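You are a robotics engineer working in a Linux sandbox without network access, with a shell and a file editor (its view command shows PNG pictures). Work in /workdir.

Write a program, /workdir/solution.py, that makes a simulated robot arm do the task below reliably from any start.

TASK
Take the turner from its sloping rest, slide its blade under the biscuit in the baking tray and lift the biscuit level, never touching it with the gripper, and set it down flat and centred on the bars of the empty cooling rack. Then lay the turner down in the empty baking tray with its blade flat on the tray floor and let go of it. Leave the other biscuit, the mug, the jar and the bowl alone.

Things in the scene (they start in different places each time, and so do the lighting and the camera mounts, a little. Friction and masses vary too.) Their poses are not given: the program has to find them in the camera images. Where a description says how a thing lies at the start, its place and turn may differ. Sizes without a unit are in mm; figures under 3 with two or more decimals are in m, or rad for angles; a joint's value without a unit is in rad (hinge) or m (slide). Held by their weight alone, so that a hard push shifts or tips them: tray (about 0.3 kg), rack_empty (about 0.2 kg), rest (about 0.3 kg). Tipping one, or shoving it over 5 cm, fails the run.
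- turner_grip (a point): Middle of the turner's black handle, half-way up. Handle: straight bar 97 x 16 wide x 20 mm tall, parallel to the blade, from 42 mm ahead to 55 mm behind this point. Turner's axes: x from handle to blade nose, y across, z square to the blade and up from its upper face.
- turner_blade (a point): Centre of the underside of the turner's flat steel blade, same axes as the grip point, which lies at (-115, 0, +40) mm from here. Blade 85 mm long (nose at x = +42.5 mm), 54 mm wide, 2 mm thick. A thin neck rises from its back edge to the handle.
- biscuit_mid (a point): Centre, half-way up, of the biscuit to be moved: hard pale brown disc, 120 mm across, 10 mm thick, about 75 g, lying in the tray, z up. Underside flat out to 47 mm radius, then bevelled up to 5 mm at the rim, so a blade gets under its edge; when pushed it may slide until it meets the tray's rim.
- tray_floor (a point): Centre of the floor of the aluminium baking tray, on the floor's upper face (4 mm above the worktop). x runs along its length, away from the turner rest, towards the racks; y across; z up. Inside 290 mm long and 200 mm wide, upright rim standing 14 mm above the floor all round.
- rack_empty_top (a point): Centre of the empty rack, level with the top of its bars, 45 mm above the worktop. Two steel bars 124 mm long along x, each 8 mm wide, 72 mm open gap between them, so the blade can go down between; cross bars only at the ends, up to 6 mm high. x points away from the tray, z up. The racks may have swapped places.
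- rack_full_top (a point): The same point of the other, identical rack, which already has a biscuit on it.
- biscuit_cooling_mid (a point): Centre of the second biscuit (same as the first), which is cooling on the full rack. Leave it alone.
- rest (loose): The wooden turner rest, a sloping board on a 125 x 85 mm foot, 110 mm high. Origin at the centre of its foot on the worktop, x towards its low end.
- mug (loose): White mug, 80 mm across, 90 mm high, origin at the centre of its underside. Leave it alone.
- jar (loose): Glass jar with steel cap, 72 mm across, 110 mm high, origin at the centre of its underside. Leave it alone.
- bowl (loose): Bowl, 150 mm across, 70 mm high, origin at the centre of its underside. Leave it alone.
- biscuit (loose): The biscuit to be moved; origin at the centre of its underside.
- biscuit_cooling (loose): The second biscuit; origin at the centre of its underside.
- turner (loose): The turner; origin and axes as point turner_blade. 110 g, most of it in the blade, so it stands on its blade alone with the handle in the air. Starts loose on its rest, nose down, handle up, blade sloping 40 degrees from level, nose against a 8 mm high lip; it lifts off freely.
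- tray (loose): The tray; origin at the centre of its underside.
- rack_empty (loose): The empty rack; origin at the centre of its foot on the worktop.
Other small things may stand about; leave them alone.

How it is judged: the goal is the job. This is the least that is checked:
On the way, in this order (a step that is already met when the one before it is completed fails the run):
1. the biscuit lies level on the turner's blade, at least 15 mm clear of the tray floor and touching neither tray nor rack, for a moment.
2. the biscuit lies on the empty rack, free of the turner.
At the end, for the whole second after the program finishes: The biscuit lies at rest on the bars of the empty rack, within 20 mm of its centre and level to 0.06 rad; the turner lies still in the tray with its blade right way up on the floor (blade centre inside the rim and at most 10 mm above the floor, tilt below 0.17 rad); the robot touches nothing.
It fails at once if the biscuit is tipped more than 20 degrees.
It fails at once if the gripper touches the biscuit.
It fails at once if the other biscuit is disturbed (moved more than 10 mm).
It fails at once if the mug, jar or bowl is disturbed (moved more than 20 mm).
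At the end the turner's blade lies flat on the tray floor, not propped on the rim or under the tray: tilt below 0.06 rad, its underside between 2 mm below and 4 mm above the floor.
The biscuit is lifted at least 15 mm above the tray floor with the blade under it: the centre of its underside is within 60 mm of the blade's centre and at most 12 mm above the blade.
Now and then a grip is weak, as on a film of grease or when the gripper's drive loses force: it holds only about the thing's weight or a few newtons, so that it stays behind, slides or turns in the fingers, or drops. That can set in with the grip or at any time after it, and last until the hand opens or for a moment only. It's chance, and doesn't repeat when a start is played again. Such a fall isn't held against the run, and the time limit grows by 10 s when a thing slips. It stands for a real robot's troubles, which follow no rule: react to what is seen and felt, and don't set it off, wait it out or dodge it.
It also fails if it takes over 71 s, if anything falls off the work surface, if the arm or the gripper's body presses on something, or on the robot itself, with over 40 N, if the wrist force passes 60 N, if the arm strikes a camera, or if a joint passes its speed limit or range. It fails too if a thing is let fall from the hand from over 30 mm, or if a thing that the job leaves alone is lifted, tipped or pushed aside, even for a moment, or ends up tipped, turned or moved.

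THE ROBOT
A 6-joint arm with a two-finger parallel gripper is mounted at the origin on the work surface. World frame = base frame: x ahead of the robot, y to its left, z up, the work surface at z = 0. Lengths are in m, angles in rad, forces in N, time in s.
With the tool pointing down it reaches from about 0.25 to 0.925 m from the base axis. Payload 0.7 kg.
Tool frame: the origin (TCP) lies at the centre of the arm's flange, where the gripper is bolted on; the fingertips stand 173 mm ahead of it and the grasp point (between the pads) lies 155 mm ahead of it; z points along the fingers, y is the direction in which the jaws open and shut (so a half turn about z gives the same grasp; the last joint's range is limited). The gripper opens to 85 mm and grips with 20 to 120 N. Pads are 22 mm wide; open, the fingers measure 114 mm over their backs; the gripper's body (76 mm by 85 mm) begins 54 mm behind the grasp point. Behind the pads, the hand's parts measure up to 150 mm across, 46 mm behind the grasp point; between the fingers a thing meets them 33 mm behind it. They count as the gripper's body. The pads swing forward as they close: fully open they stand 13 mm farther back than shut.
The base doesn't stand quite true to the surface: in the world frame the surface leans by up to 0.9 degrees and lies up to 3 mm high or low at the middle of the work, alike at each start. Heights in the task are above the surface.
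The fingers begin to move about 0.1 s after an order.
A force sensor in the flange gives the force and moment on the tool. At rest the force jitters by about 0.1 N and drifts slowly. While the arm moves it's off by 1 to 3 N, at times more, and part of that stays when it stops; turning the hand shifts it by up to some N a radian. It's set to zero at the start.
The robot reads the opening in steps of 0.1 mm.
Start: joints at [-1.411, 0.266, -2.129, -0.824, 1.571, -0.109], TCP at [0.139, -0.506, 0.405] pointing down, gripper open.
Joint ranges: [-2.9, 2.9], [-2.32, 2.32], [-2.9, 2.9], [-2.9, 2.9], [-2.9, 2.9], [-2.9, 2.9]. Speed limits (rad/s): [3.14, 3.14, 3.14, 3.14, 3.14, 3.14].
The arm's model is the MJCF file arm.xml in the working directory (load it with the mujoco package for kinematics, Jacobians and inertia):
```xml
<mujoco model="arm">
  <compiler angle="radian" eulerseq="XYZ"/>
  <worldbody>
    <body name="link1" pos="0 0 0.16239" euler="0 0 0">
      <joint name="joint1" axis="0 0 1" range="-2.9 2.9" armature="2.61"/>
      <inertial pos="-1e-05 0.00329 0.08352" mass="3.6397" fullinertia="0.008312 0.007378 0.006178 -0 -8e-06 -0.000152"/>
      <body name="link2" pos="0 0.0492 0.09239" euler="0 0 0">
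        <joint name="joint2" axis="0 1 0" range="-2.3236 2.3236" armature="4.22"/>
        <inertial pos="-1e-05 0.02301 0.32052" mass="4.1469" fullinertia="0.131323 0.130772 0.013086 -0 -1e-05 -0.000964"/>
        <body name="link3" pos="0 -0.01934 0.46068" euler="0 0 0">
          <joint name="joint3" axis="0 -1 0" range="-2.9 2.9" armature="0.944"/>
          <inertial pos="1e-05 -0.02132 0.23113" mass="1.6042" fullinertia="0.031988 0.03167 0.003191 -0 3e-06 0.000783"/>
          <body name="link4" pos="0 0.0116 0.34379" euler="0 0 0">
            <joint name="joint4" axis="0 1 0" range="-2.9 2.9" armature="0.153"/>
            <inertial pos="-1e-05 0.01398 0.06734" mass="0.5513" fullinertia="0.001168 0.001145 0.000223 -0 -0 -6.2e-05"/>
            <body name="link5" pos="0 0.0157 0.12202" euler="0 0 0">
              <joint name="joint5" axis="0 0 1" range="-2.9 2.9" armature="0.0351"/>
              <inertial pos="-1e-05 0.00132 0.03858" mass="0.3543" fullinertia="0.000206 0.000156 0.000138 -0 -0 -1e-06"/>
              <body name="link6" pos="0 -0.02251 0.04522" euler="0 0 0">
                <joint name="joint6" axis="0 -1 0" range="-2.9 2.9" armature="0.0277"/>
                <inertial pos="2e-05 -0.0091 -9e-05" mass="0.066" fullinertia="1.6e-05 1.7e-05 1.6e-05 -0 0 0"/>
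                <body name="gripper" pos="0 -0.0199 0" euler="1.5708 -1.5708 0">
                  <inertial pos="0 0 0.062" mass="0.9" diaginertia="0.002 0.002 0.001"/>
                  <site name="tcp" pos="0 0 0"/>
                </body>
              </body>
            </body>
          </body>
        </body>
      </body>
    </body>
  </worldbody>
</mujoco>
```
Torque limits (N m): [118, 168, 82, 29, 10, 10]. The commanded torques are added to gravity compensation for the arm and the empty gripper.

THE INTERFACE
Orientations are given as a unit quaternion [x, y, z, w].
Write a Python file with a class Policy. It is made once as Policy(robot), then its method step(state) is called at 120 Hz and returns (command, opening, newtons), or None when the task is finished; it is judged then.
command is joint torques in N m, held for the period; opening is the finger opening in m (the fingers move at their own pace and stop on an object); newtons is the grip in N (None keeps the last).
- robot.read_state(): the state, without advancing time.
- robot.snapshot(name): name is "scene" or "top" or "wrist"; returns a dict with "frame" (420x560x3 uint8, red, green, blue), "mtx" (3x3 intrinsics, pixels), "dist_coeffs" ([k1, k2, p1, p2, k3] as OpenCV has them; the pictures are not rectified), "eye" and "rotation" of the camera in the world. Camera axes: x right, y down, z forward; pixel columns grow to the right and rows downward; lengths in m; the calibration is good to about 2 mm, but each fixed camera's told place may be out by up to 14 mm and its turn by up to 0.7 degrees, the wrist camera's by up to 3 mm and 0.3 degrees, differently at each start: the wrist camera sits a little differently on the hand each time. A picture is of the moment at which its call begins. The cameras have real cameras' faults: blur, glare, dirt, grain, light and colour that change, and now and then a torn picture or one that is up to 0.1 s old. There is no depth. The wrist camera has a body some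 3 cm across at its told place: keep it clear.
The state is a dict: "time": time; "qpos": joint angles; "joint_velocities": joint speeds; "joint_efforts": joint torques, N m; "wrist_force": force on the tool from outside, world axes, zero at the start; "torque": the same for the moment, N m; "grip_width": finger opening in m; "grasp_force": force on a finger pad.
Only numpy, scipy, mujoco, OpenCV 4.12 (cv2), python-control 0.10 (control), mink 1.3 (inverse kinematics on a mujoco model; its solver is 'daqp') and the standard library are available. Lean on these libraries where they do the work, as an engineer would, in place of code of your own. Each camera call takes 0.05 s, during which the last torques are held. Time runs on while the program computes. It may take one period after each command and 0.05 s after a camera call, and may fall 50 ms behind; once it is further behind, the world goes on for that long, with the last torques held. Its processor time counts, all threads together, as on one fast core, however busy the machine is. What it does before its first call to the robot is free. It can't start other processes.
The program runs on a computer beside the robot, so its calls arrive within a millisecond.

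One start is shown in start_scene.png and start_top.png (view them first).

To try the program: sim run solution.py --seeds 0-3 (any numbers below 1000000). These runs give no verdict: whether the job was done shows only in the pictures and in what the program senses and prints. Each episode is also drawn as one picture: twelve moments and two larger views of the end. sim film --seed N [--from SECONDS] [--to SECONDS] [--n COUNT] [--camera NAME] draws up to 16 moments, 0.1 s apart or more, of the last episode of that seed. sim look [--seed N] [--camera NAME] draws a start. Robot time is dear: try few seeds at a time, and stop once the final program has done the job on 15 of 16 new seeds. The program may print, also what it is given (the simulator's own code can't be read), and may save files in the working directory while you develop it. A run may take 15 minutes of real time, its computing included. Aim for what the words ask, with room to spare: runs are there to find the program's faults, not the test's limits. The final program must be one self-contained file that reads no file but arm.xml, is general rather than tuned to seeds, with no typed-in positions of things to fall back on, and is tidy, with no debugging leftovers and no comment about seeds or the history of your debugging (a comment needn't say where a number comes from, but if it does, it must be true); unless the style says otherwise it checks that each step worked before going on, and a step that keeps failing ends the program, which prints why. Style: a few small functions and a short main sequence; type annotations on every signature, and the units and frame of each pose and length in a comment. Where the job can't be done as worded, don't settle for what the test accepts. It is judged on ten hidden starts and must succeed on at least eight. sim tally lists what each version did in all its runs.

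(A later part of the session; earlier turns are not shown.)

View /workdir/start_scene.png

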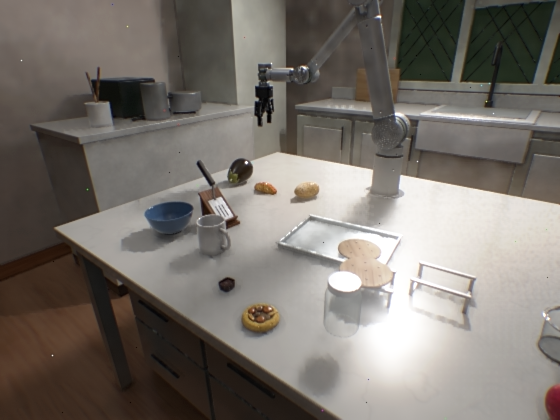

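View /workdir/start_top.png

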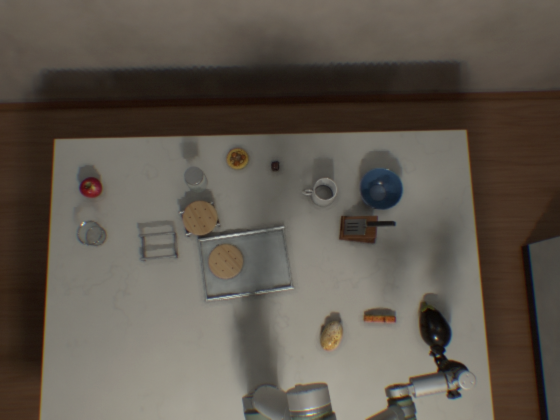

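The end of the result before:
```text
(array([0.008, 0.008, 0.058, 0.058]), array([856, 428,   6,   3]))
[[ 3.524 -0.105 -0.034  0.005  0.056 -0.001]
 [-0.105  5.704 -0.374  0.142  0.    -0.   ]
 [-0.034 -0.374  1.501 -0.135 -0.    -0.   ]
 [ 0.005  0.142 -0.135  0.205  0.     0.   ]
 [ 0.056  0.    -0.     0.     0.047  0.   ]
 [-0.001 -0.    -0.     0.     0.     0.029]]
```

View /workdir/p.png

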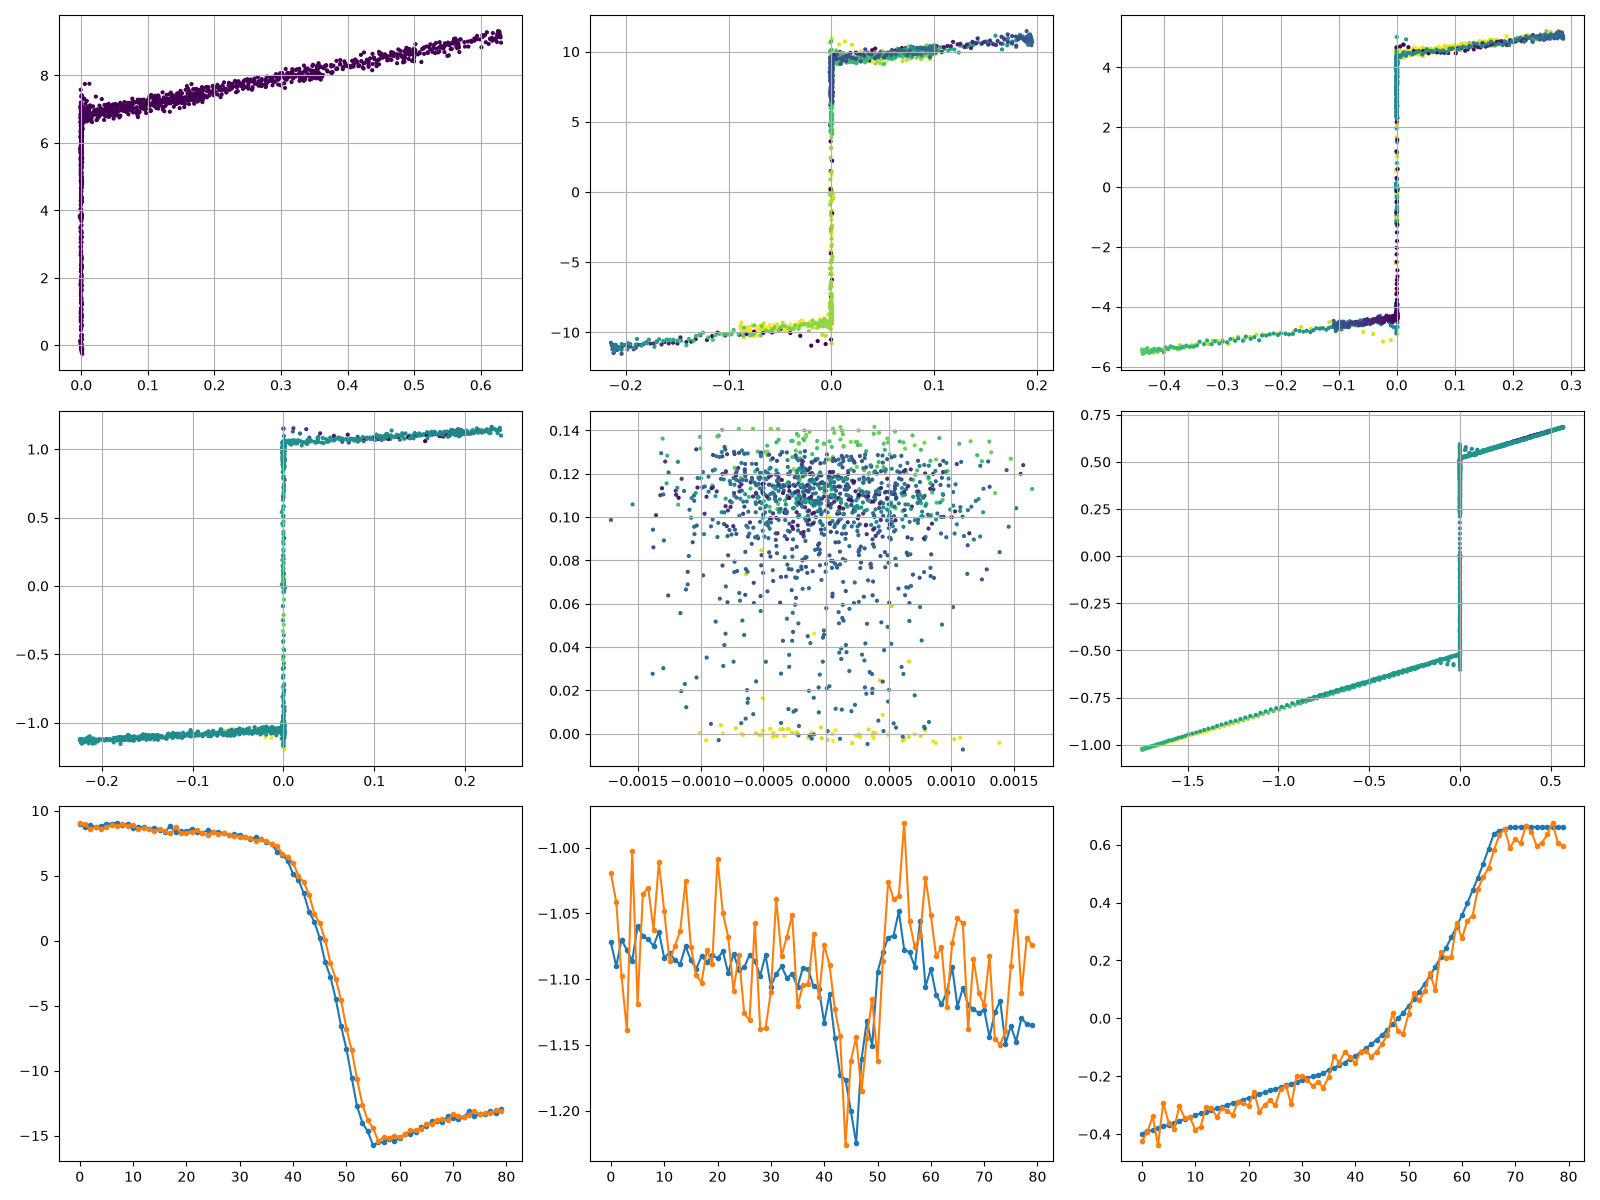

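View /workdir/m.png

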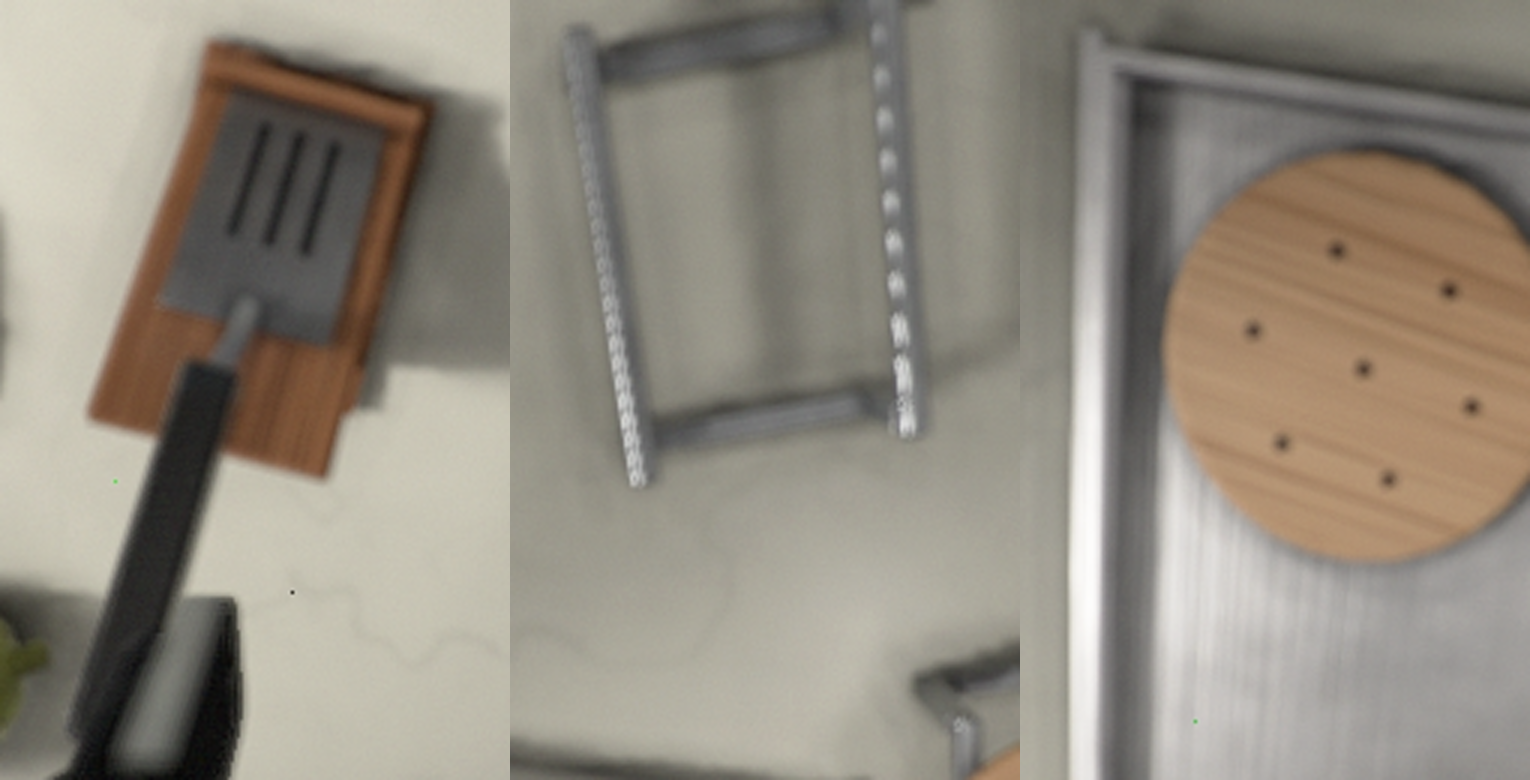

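```bash
cd /workdir; cat > dev/vis.py <<'E'
from __future__ import annotations
import cv2, numpy as np
from typing import NamedTuple, Sequence
from itertools import product
from scipy.optimize import differential_evolution
from scipy.spatial.transform import Rotation
Array=np.ndarray
cv2.setNumThreads(1)

def pose(xyz=(0,0,0), yaw=0., pitch=0., roll=0.):
    T=np.eye(4);T[:3,:3]=Rotation.from_euler('ZYX',[yaw,pitch,roll]).as_matrix();T[:3,3]=xyz;return T
def box(x,y,z): return np.array(list(product(x,y,z)))/1000
def disc(r,z): return np.array([(r*np.cos(a),r*np.sin(a),h) for a in np.linspace(0,2*np.pi,36,endpoint=False) for h in z])/1000
EDGE,DARK,TAN=range(3)
TURNER=[(EDGE,box((-42.5,42.5),(-27,27),(2,))),(DARK,box((-170,-73),(-8,8),(30,50)))]+[(DARK,box((-17,33),(y-1.8,y+1.8),(2,))) for y in(-12,0,12)]
BISCUIT=[(TAN,disc(60,(5,10)))]
TRAY=[(EDGE,box((-145,145),(-100,100),(14,))),(EDGE,box((-149,149),(-104,104),(14,)))]
RACK=[(EDGE,box((-62,62),(y-4,y+4),(-4,))) for y in(-40,40)]+[(EDGE,box((x-4,x+4),(-36,36),(-42,))) for x in(-58,58)]

def gradient(channel):
    s=cv2.GaussianBlur(channel,(0,0),.9)
    return (cv2.Sobel(s,-1,1,0)+1j*cv2.Sobel(s,-1,0,1))/8
class View:
    def __init__(s,shot):
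        s.K=shot['mtx'];s.pose=np.eye(4);s.pose[:3,:3]=shot['rotation'];s.pose[:3,3]=shot['eye']
        s.img=cv2.undistort(shot['frame'],s.K,shot['dist_coeffs'])
        s.P=s.K@np.linalg.inv(s.pose)[:3]
        log=np.log(s.img.astype(np.float32)+20)
        light=gradient(log.mean(2));tan=gradient(log[...,2]-log[...,0])
        peak=lambda g:cv2.dilate(np.abs(g),np.ones((5,5)))
        e=light**2+2*tan**2;e=e/np.sqrt(np.abs(e)+1e-9)
        s.maps=np.stack([e/(peak(e)+.015),light/(peak(light)+.06),tan/(peak(tan)+.04)])
        s.maps[:,:3]=s.maps[:,-3:]=s.maps[:,:,:3]=s.maps[:,:,-3:]=0
    def project(s,T,pts):
        M=(s.P@T).astype(np.float32);h=M[...,:3]@pts.T.astype(np.float32)+M[...,3:]
        return (h[...,0,:]+1j*h[...,1,:])/h[...,2,:]
    def outline(s,model,T,n=140):
        segs=[]
        for kind,pts in model:
            uv=s.project(T,pts);hull=cv2.convexHull(np.c_[uv.real,uv.imag],returnPoints=False).ravel()
            segs+=[(kind,pts[a],pts[b],abs(uv[a]-uv[b])) for a,b in zip(hull,np.roll(hull,-1))]
        kind,a,b,L=map(np.array,zip(*segs));ends=np.cumsum(L);at=(np.arange(n)+.5)/n*ends[-1];i=np.searchsorted(ends,at)
        p=b[i]+(a[i]-b[i])*((ends[i]-at)/L[i])[:,None]
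        return kind[i],p,p+.1*(b[i]-a[i])
    def normals(s,out,T):
        kind,p,q=out;uv=s.project(T,p);n=-1j*(s.project(T,q)-uv);n/=np.abs(n)+1e-9
        return uv,np.where(kind==EDGE,n*n,n)
    def match(s,out,T):
        uv,n=s.normals(out,T);h,w=s.maps.shape[1:]
        u=np.clip(uv.real,0,w-1);v=np.clip(uv.imag,0,h-1)+(h*out[0]).astype(np.float32)
        f=cv2.remap(s.maps.view(np.float32).reshape(-1,w,2),u,v,cv2.INTER_LINEAR)
        return (f[...,0]*n.real+f[...,1]*n.imag).mean(-1)
    def ground(s,uv,z):
        ray=s.pose[:3,:3]@np.linalg.solve(s.K,[uv.real,uv.imag,1]);return s.pose[:3,3]+ray*(z-s.pose[2,3])/ray[2]
def fit(views,model,guess,span,pivot=np.eye(4),pop=120,it=40):
    span=np.array(span,float);free=span>0;outs=[v.outline(model,guess) for v in views]
    def poses(x):
        d=np.zeros((x.shape[1],6));d[:,free]=x.T;T=np.tile(np.eye(4),(len(d),1,1));T[:,:3,3]=d[:,:3];T[:,:3,:3]=Rotation.from_rotvec(d[:,3:]).as_matrix()
        return guess@pivot@T@np.linalg.inv(pivot)
    def cost(x):
        T=poses(x);return -np.mean([v.match(o,T) for v,o in zip(views,outs)],0)
    r=differential_evolution(cost,np.c_[-span[free],span[free]],popsize=pop//free.sum(),maxiter=it,tol=1e-3,polish=False,vectorized=True,updating='deferred',rng=0,x0=np.zeros(free.sum()))
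    return poses(r.x[:,None])[0],-r.fun
def scan(view,model,z,yaws,pitch=0.,count=3):
    h,w=view.maps.shape[1:];mid=view.ground(w/2+1j*h*.55,z);c=view.project(pose(mid),np.zeros((1,3)))[0]
    m=70;best=np.full((h,w),-1,np.float32);arg=np.zeros((h,w))
    maps=[np.pad(cv2.GaussianBlur(x,(0,0),.7),m) for k in view.maps for x in(k.real.copy(),k.imag.copy())]
    for yaw in yaws:
        T=pose(mid,yaw,pitch);out=view.outline(model,T,64);uv,n=view.normals(out,T);tot=np.zeros((h,w),np.float32)
        for k,d,nn in zip(out[0],np.round(uv-c+m+1j*m),n):
            i,j=int(d.imag),int(d.real)
            cv2.scaleAdd(maps[2*k][i:i+h,j:j+w],float(nn.real),tot,tot);cv2.scaleAdd(maps[2*k+1][i:i+h,j:j+w],float(nn.imag),tot,tot)
        arg[tot>best]=yaw;best=np.maximum(best,tot)
    res=[]
    for _ in range(60):
        u,v=cv2.minMaxLoc(best)[3];p=view.ground(u+1j*v,z);cv2.circle(best,(u,v),12,-1,-1)
        if p[0]>.15 and .25<np.hypot(*p[:2])<.85:res.append(pose(p,arg[v,u],pitch))
        if len(res)==count:break
    return res
def draw(img,view,model,T,col=(0,255,0),k=1):
    uv=view.project(T,view.outline(model,T,200)[1])
    for p in uv:cv2.circle(img,(int((p.real+.5)*k),int((p.imag+.5)*k)),1 if k>2 else 0,col,-1)
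def ortho(view,T,xr,yr,z=0,k=4):
    X,Y=np.meshgrid(np.arange(xr[0],xr[1],1/k),np.arange(yr[1],yr[0],-1/k));uv=view.project(T,np.c_[X.ravel(),Y.ravel(),X.ravel()*0+z]/1000).reshape(X.shape)
    im=cv2.remap(view.img[...,::-1].copy(),uv.real.copy(),uv.imag.copy(),cv2.INTER_CUBIC)
    for x in range(int(np.ceil(xr[0]/10))*10,xr[1],10):
        for y in range(int(np.ceil(yr[0]/10))*10,yr[1],10):cv2.circle(im,(int((x-xr[0])*k),int((yr[1]-y)*k)),2 if x*y==0 else 1,(0,0,255) if x%50==0 else (255,0,0),-1)
    return im
def desc(T):return np.r_[T[:3,3]*1000,Rotation.from_matrix(T[:3,:3]).as_euler('ZYX',degrees=True)].round(1)
E
cat > dev/t1.py <<'E'
import pickle,glob,time,sys;sys.path.insert(0,'dev')
from vis import *
np.set_printoptions(suppress=True)
pics,log=pickle.load(open(sorted(glob.glob('dev/data/survey*'))[-1],'rb'))
V=[View(p) for p in pics];R=np.radians;G={}
for n,m,z,yaws,p,c in[('tu',TURNER,.05,R(np.arange(0,360,8)),R(40),2),('b',BISCUIT,.02,[0],0,3),('tr',TRAY,.004,R(np.arange(0,180,3)),0,2),('r',RACK,.045,R(np.arange(55,130,5)),0,3)]:
    t=time.time();cs=scan(V[0],m,z,yaws,p,c);print(n,time.time()-t)
    f=[fit([V[0]],m,T,[.015,.015,0,0,0,.1],pop=40,it=20) for T in cs]
    for T,s in f:print(desc(T),s)
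    G[n]=f[0][0]
t=time.time()
T,s=fit([V[4]],TURNER,G['tu'],[.03,.03,.03,.1,.1,.15],pop=240,it=80);print(desc(T),s,time.time()-t)
a=ortho(V[4],T,(-110,70),(-60,60),2)
T2,s=fit([V[7]],RACK,G['r'],[.03,.03,.01,0,0,.15]);print(desc(T2),s)
b=ortho(V[7],T2,(-90,90),(-60,60),-4);c=ortho(V[7],T2,(-90,90),(-60,60),-42)
T3,s=fit([V[5],V[6],V[7]],TRAY,G['tr'],[.03,.03,.01,0,0,.1]);print(desc(T3),s)
d=ortho(V[6],T3,(-20,160),(0,120),14);e=ortho(V[7],T3,(-20,160),(-120,0),14);f=ortho(V[5],T3,(-170,10),(0,120),14)
for v in V[6:9]:
  T4,s=fit([v],BISCUIT,T3@pose((.07,.02,0)),[.03,.03,.02,0,0,0]);print(desc(T4),s)
cv2.imwrite('m.png',np.vstack([np.hstack([a,b]),np.hstack([c,d]),np.hstack([e,f])]))
E
python dev/t1.py
```

View /workdir/m.png

```text
tu 0.5954318046569824
[ 443.  -351.6   45.8   73.6   40.     1.1] 0.4743473529815674
[ 283.6 -547.    55.1   25.5   39.8   -4.2] 0.1442495584487915
b 0.029150724411010742
[470.5 109.3  20.   -0.3   0.    0. ] 0.6785804629325867
[704.6 166.2  20.    5.3   0.    0. ] 0.6031708121299744
[ 235.4 -546.5   20.    -3.3    0.     0. ] 0.2731381952762604
tr 0.647465705871582
[493.2  39.9   4.   81.5   0.    0. ] 0.5585905313491821
[ 142.4 -835.2    4.    -0.1    0.     0. ] 0.2936765253543854
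r 0.1801915168762207
[ 434.5 -364.3   45.    77.     0.     0. ] 0.36975207924842834
[577.3 367.6  45.   99.7   0.    0. ] 0.43425145745277405
[567.6 101.1  45.   80.8   0.    0. ] 0.2671045958995819
[ 436.9 -355.8   44.6   73.5   37.1    1.6] 0.5644646883010864 0.4087798595428467
[ 431.2 -342.9   53.3   77.     0.     0. ] 0.0
[483.3  28.8   6.6  81.7   0.    0. ] 0.3964195251464844
[465.2 106.    5.8  81.7   0.    0. ] 0.6360234022140503
[465.  105.8   5.2  81.7   0.    0. ] 0.49264755845069885
[466.1 109.4  12.   81.7   0.    0. ] 0.3617679178714752
```

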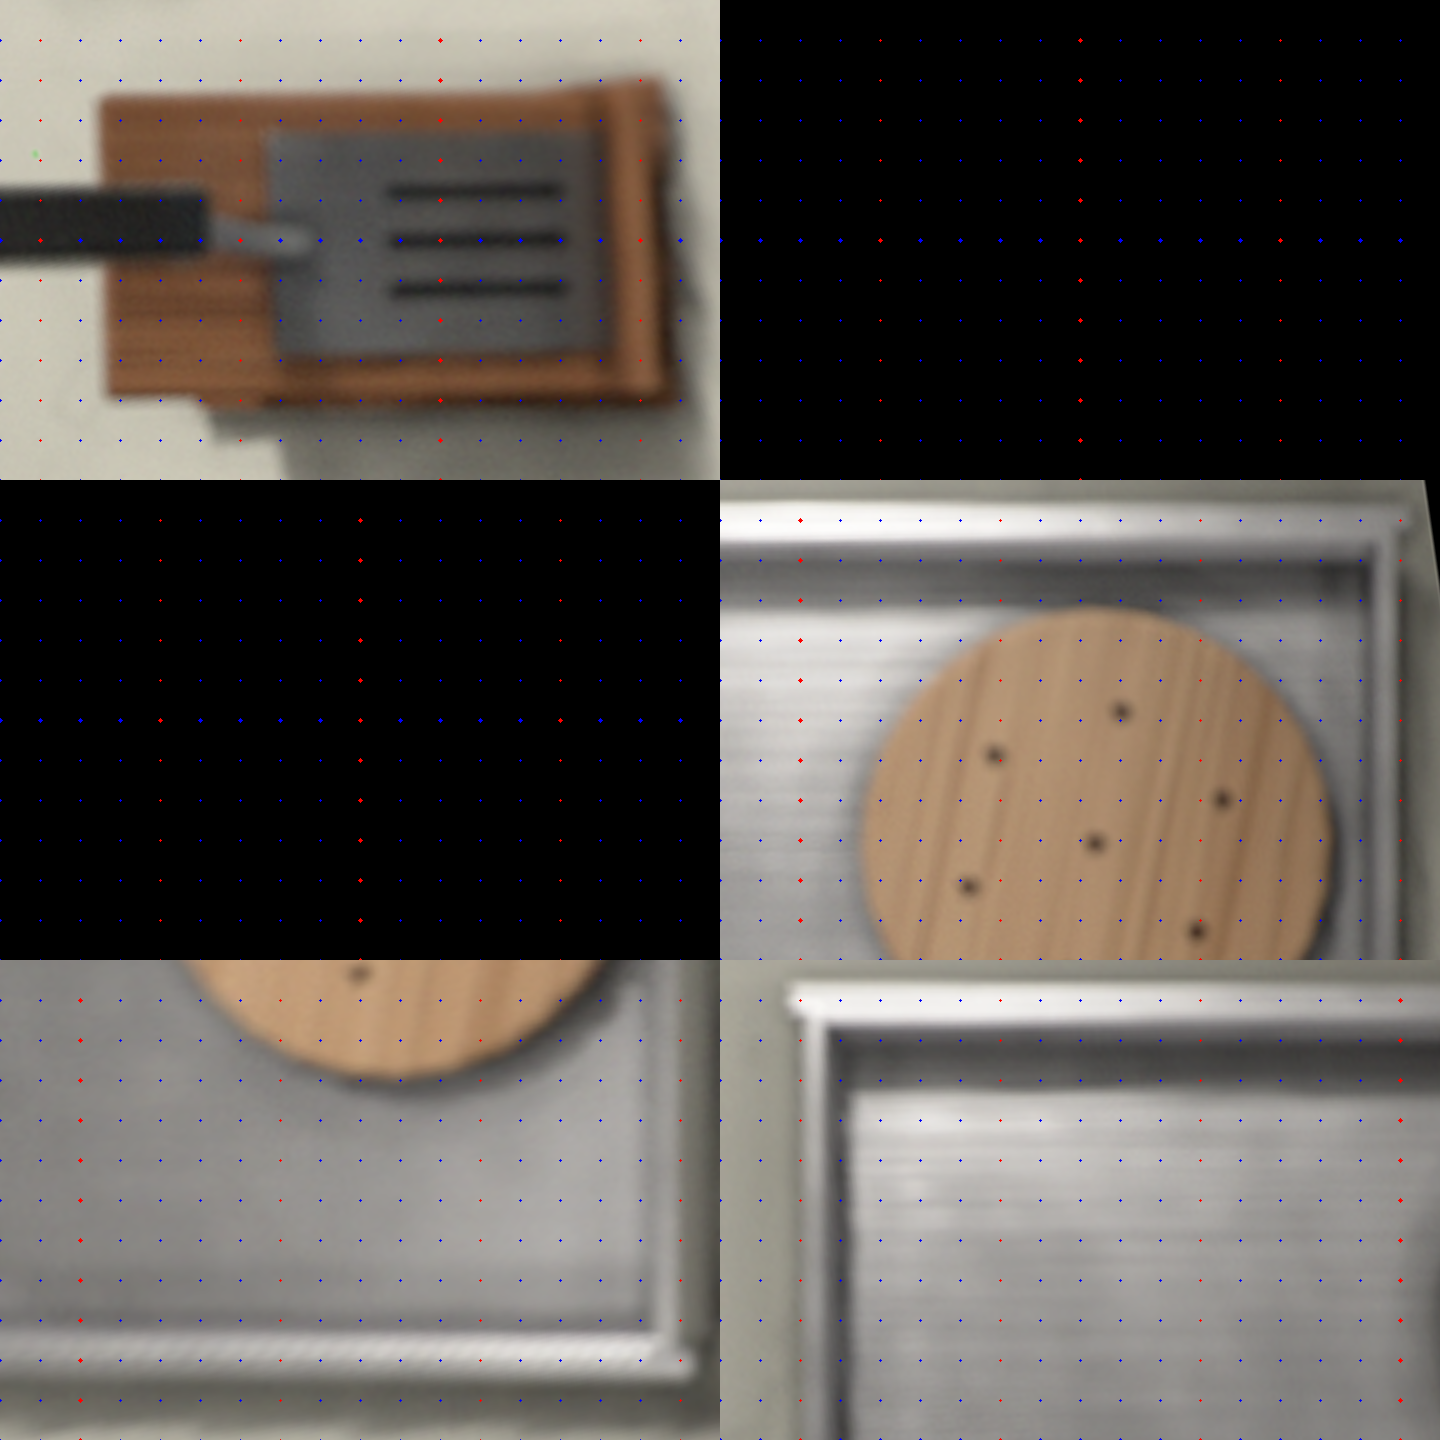

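```bash
cd /workdir; python - <<'E'
s=open('dev/vis.py').read()
s=s.replace("(-17,33)","(-12.5,31)")
s=s.replace("box((-145,145),(-100,100),(14,))),(EDGE,box((-149,149),(-104,104)","box((-144,144),(-95,95),(14,))),(EDGE,box((-150,150),(-105,105)")
s=s.replace("pitch=0.,count=3)","pitch=0.,count=3,ok=lambda p:True)").replace("<.85:res","<.85 and ok(p):res")
open('dev/vis.py','w').write(s)
E
cat > dev/t2.py <<'E'
import pickle,glob,time,sys;sys.path.insert(0,'dev')
from vis import *
np.set_printoptions(suppress=True)
pics,log=pickle.load(open(sorted(glob.glob('dev/data/survey*'))[-1],'rb'))
R=np.radians;ims=[]
def best(v,m,*a,**k):
    return sorted([fit([v],m,T,[.012,.012,0,0,0,.08],pop=30,it=15) for T in scan(v,m,*a,**k)],key=lambda x:-x[1])
for i in list(range(1,7))+list(range(9,39)):
    p=dict(pics[0]);p['frame']=cv2.imread(f'pics/look_{i}.png')[...,::-1].copy();v=View(p)
    tu=best(v,TURNER,.045,R(np.arange(42,140,8)),R(40));tr=best(v,TRAY,.004,R(np.arange(60,120,3)));b=best(v,BISCUIT,.02,[0])
    Ti=np.linalg.inv(tr[0][0])
    r=best(v,RACK,.045,R(np.arange(55,130,5)),count=4,ok=lambda p:(Ti@np.r_[p,1])[0]>.15 and min(np.linalg.norm(p-x[0][:3,3]) for x in b[:2])>.1)
    print(i,*[np.round([x[1] for x in y],2) for y in(tu,tr,b,r)],desc(tu[0][0])[[0,1,3]],desc(tr[0][0])[[0,1,3]],desc(r[0][0])[[0,1,3]],desc(Ti@min(b[:2],key=lambda x:np.linalg.norm((Ti@x[0])[:3,3]))[0])[:2],desc(np.linalg.inv(r[0][0])@max(b[:2],key=lambda x:np.linalg.norm((Ti@x[0])[:3,3]))[0])[:2])
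    im=v.img[...,::-1].copy()
    for m,T in[(TURNER,tu[0]),(TRAY,tr[0]),(BISCUIT,b[0]),(BISCUIT,b[1]),(RACK,r[0])]:draw(im,v,m,T[0])
    ims.append(im[140:330,110:430])
cv2.imwrite('m.png',np.vstack([np.hstack(ims[6*k:6*k+6]) for k in range(6)]))
V=[View(p) for p in pics]
T2,s=fit([V[7]],RACK,pose((.577,.367,.045),R(99.7)),[.03,.03,.01,0,0,.15]);print(desc(T2),s)
cv2.imwrite('p.png',np.hstack([ortho(V[7],T2,(-90,90),(-60,60),-4),ortho(V[7],T2,(-90,90),(-60,60),-42)]))
E
python dev/t2.py
```

View /workdir/m.png

View /workdir/p.png

```text
1 [0.49 0.17 0.13] [0.55 0.37 0.26] [0.68 0.6  0.28] [0.43 0.27 0.19 0.16] [ 443.4 -351.5   73.9] [490.9  40.7  81.4] [577.2 367.3  99.6] [64.7 30.2] [-219.5  -92. ]
2 [0.5  0.22 0.19] [0.53 0.37 0.24] [0.72 0.6  0.27] [0.46 0.23 0.21] [ 524.9 -429.4   78.1] [597.1 -94.1  97.9] [594.6 200.3  96.9] [77.7 -5.5] [162.3  53.9]
3 [0.46 0.23 0.21] [0.62 0.34 0.29] [0.73 0.63 0.24] [0.43 0.23] [ 426.5 -318.2   67.8] [532.  -62.8  81.5] [637.9 220.9  96.7] [65. 18.] [167.7 223.2]
4 [0.47 0.19 0.12] [0.61 0.35 0.3 ] [0.71 0.66 0.25] [0.53 0.34] [ 561.3 -418.2   88.3] [ 526.9 -111.5   89.4] [441.5 195.2  97.2] [49.6  1.3] [ 150.2 -191. ]
5 [0.45 0.18 0.1 ] [0.53 0.29 0.27] [0.67 0.57 0.33] [0.37 0.3  0.27 0.23] [ 549.3 -292.3   89.9] [678.9  72.4  81.3] [573.  331.7 100.9] [66.2 -2.6] [-55.1 115.3]
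6 [0.5  0.18 0.13] [0.61 0.4  0.33] [0.71 0.65 0.27] [0.46 0.25 0.21 0.2 ] [ 591.7 -326.9   82.8] [572.2 -65.1  86.5] [551.4 333.   95.3] [60.1 -0.1] [-150.9 -111.7]
9 [0.46 0.15 0.13] [0.5  0.46 0.29] [0.69 0.68 0.28] [0.46] [ 507.6 -385.7   95. ] [470.5  68.5  86.5] [376.6 334.8  98.3] [82.2  4.8] [ -25.4 -159.7]
10 [0.46 0.18 0.14] [0.59 0.27 0.27] [0.72 0.64 0.25] [0.44 0.29 0.21 0.2 ] [ 435.5 -403.8   69.2] [456.3   9.7  83.3] [426.6 359.1 106.9] [51.8 26.7] [ -26.6 -141.8]
11 [0.5  0.22 0.17] [0.58 0.31 0.3 ] [0.71 0.67 0.24] [0.4  0.2  0.18] [ 504.5 -356.2   73.9] [520.2 -21.7  92.7] [673.  303.9 104.3] [71.7 -1.1] [ 94.9 215.9]
12 [0.47 0.17 0.11] [0.48 0.25 0.23] [0.66 0.62 0.25] [0.32 0.18 0.18] [ 510.1 -418.9   70.5] [522.5 -78.2  95.8] [574.2 348.1 106.4] [68.9 29.7] [-64.  242.8]
13 [0.49 0.13 0.12] [0.55 0.34 0.27] [0.72 0.67 0.26] [0.48 0.29 0.24 0.22] [ 590.9 -342.7   87.7] [616.  -25.2  81.7] [425.3 246.3 106.2] [ 59.2 -15.4] [   1.4 -235.6]
14 [0.49 0.13 0.09] [0.59 0.34 0.29] [0.68 0.6  0.27] [0.39 0.31 0.24 0.23] [ 445.5 -287.5   91.1] [504.2  28.2  81.6] [433.8 379.1 103. ] [49.3 30.6] [-102.8 -156.2]
15 [0.49 0.16 0.1 ] [0.61 0.32 0.29] [0.68 0.6  0.25] [0.45 0.18] [ 564.2 -243.6   92.6] [554.2  70.6  83.5] [448.  357.7  93.9] [ 55. -10.] [  56.6 -153.1]
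16 [0.48 0.16 0.08] [0.59 0.35 0.28] [0.71 0.63 0.26] [0.34 0.17] [ 533.7 -402.1   91.5] [637.   62.9  86.1] [576.9 358.3 103.5] [45.8 33.4] [-13.8 126.7]
17 [0.48 0.17 0.12] [0.55 0.29 0.26] [0.72 0.64 0.27] [0.34 0.27 0.23 0.21] [ 463.4 -448.8   67.7] [633.6  52.8  94.2] [664.7 324.9  96.1] [64.4  9.7] [ -8.8 191.7]
18 [0.52 0.16 0.09] [0.55 0.35 0.23] [0.65 0.65 0.26] [0.42 0.21] [ 500.6 -411.6   85.9] [458.4  50.8  80.7] [637.3 324.8 109.9] [ 72.2 -17.7] [-166.1  -26. ]
19 [0.44 0.15 0.14] [0.57 0.37 0.22] [0.65 0.58 0.25] [0.42] [ 433.6 -372.1   96. ] [429.  -32.5  89.2] [623.3 184.9  97.3] [ 75.9 -23.9] [102.4 211. ]
20 [0.47 0.15 0.13] [0.55 0.39 0.29] [0.72 0.68 0.24] [0.57 0.35 0.24 0.23] [ 547.1 -343.4   93.1] [495.2 -56.   86. ] [384.  230.3  94.6] [48.4 -1.3] [ -29.6 -178.1]
21 [0.49 0.19 0.11] [0.55 0.37 0.36] [0.7  0.64 0.26] [0.49 0.27 0.26 0.2 ] [ 491.  -418.3   84.6] [490.2 -69.7  81.2] [468.9 384.  101.9] [78.   8.2] [-213.6  -55.6]
22 [0.47 0.18 0.11] [0.56 0.33 0.32] [0.69 0.62 0.28] [0.5  0.22 0.2  0.19] [ 478.7 -333.2   84.8] [532.8 -71.7  81.8] [387.9 191.  109.1] [52.1 17.4] [ -68.7 -162.9]
23 [0.47 0.13 0.09] [0.6  0.32 0.28] [0.7  0.64 0.26] [0.43 0.28 0.18 0.14] [ 506.7 -458.5   66.9] [656.3 -38.9  89.5] [625.7 322.3  94.5] [ 58.9 -18.2] [-58.4 155.7]
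24 [0.48 0.14 0.12] [0.59 0.36 0.32] [0.7  0.61 0.28] [0.44] [ 576.5 -280.9  100. ] [628.8 -35.7  83.3] [519.2 346.  100. ] [64.7 36.1] [-101.3  178.6]
25 [0.35 0.15 0.15] [0.5  0.37 0.37] [0.67 0.55 0.3 ] [0.37 0.28 0.25] [ 411.  -427.1   69. ] [543.9 -75.6  92.4] [632.5 282.2 105.5] [47.9 46.7] [ 12.7 150.9]
26 [0.42 0.14 0.14] [0.51 0.3  0.21] [0.68 0.68 0.32] [0.44 0.34 0.2 ] [ 473.8 -334.6   75.9] [643.8 -25.6  81.6] [457.2 266.8 104.6] [63.5 26.4] [ -76.4 -197.4]
27 [0.5  0.17 0.13] [0.62 0.37 0.32] [0.7  0.63 0.26] [0.42 0.35 0.24] [ 471.8 -295.7   83.4] [483.7 -54.1  88.4] [598.6 206.3  95.2] [61.3  8.2] [138.1 191.6]
28 [0.47 0.18 0.09] [0.57 0.35 0.33] [0.7  0.64 0.24] [0.43] [ 460.2 -468.7   92.7] [501.7 -89.1  89.2] [659.1 202.6  99.9] [44.1 -4.1] [ 32.8 239.7]
29 [0.5  0.21 0.18] [0.6  0.34 0.3 ] [0.71 0.69 0.24] [0.47 0.25 0.25 0.22] [ 578.5 -334.2   87.4] [618.6  31.2  91.8] [387.6 226.5 107. ] [73.9  8.7] [  -1.  -233.7]
30 [0.46 0.12 0.12] [0.53 0.27 0.22] [0.72 0.67 0.25] [0.23 0.21] [ 505.4 -464.6   68.1] [666.1  84.2  84.5] [351.9 781.8  88.3] [76.8 25.3] [-391.4 -236.1]
31 [0.47 0.2  0.19] [0.48 0.29 0.29] [0.68 0.65 0.25] [0.4  0.26 0.24] [ 557.  -261.4  110.2] [645.3  77.7  80.7] [557.2 320.4  89.6] [33.  -2.6] [-137.2  174.4]
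32 [0.48 0.21 0.12] [0.6  0.39 0.35] [0.7  0.65 0.3 ] [0.4  0.23 0.21 0.2 ] [ 453.4 -426.2   87.6] [545.3  55.5  86.3] [618.2 311.9 108. ] [ 51.4 -21.8] [114.4 146.2]
33 [0.48 0.13 0.12] [0.59 0.33 0.25] [0.71 0.65 0.27] [0.36 0.21 0.2 ] [ 443.4 -371.7   88. ] [622.8 -56.6  92.8] [604.8 274.9 106.1] [71.3 28.3] [-31.3 161.5]
34 [0.44 0.18 0.15] [0.58 0.35 0.31] [0.69 0.65 0.24] [0.41 0.28 0.22 0.17] [ 566.  -266.4  111. ] [674.2  71.8  87.6] [452.4 238.7 105.6] [ 65.8 -22.7] [  41.7 -215.2]
35 [0.47 0.13 0.1 ] [0.55 0.33 0.32] [0.67 0.64 0.25] [0.48 0.37] [ 509.7 -353.7   89.9] [647.5 -27.4  87.6] [417.  159.8  99. ] [61.7 35.4] [  47.2 -187.7]
36 [0.49 0.17 0.13] [0.53 0.25 0.24] [0.73 0.66 0.27] [0.47 0.29] [ 493.4 -355.3   82.1] [606.9  43.5  83.7] [661.5 342.6  97.9] [60.4 -1.2] [-88.  254.7]
37 [0.47 0.2  0.13] [0.5  0.48 0.38] [0.71 0.68 0.24] [0.43 0.22] [ 443.7 -380.9   82.6] [521.2 122.6  90.5] [411.1 368.5 106.4] [46.6 22.1] [ -28.5 -204.8]
38 [0.5  0.13 0.12] [0.61 0.37 0.29] [0.72 0.61 0.26] [0.53 0.37 0.26 0.23] [ 479.5 -397.2   66.8] [557.6   4.9  97.7] [364.8 360.   96.3] [ 43.6 -23.8] [ -55.6 -192.5]
[564.  362.7  51.4 100.2   0.    0. ] 0.43976908922195435
```

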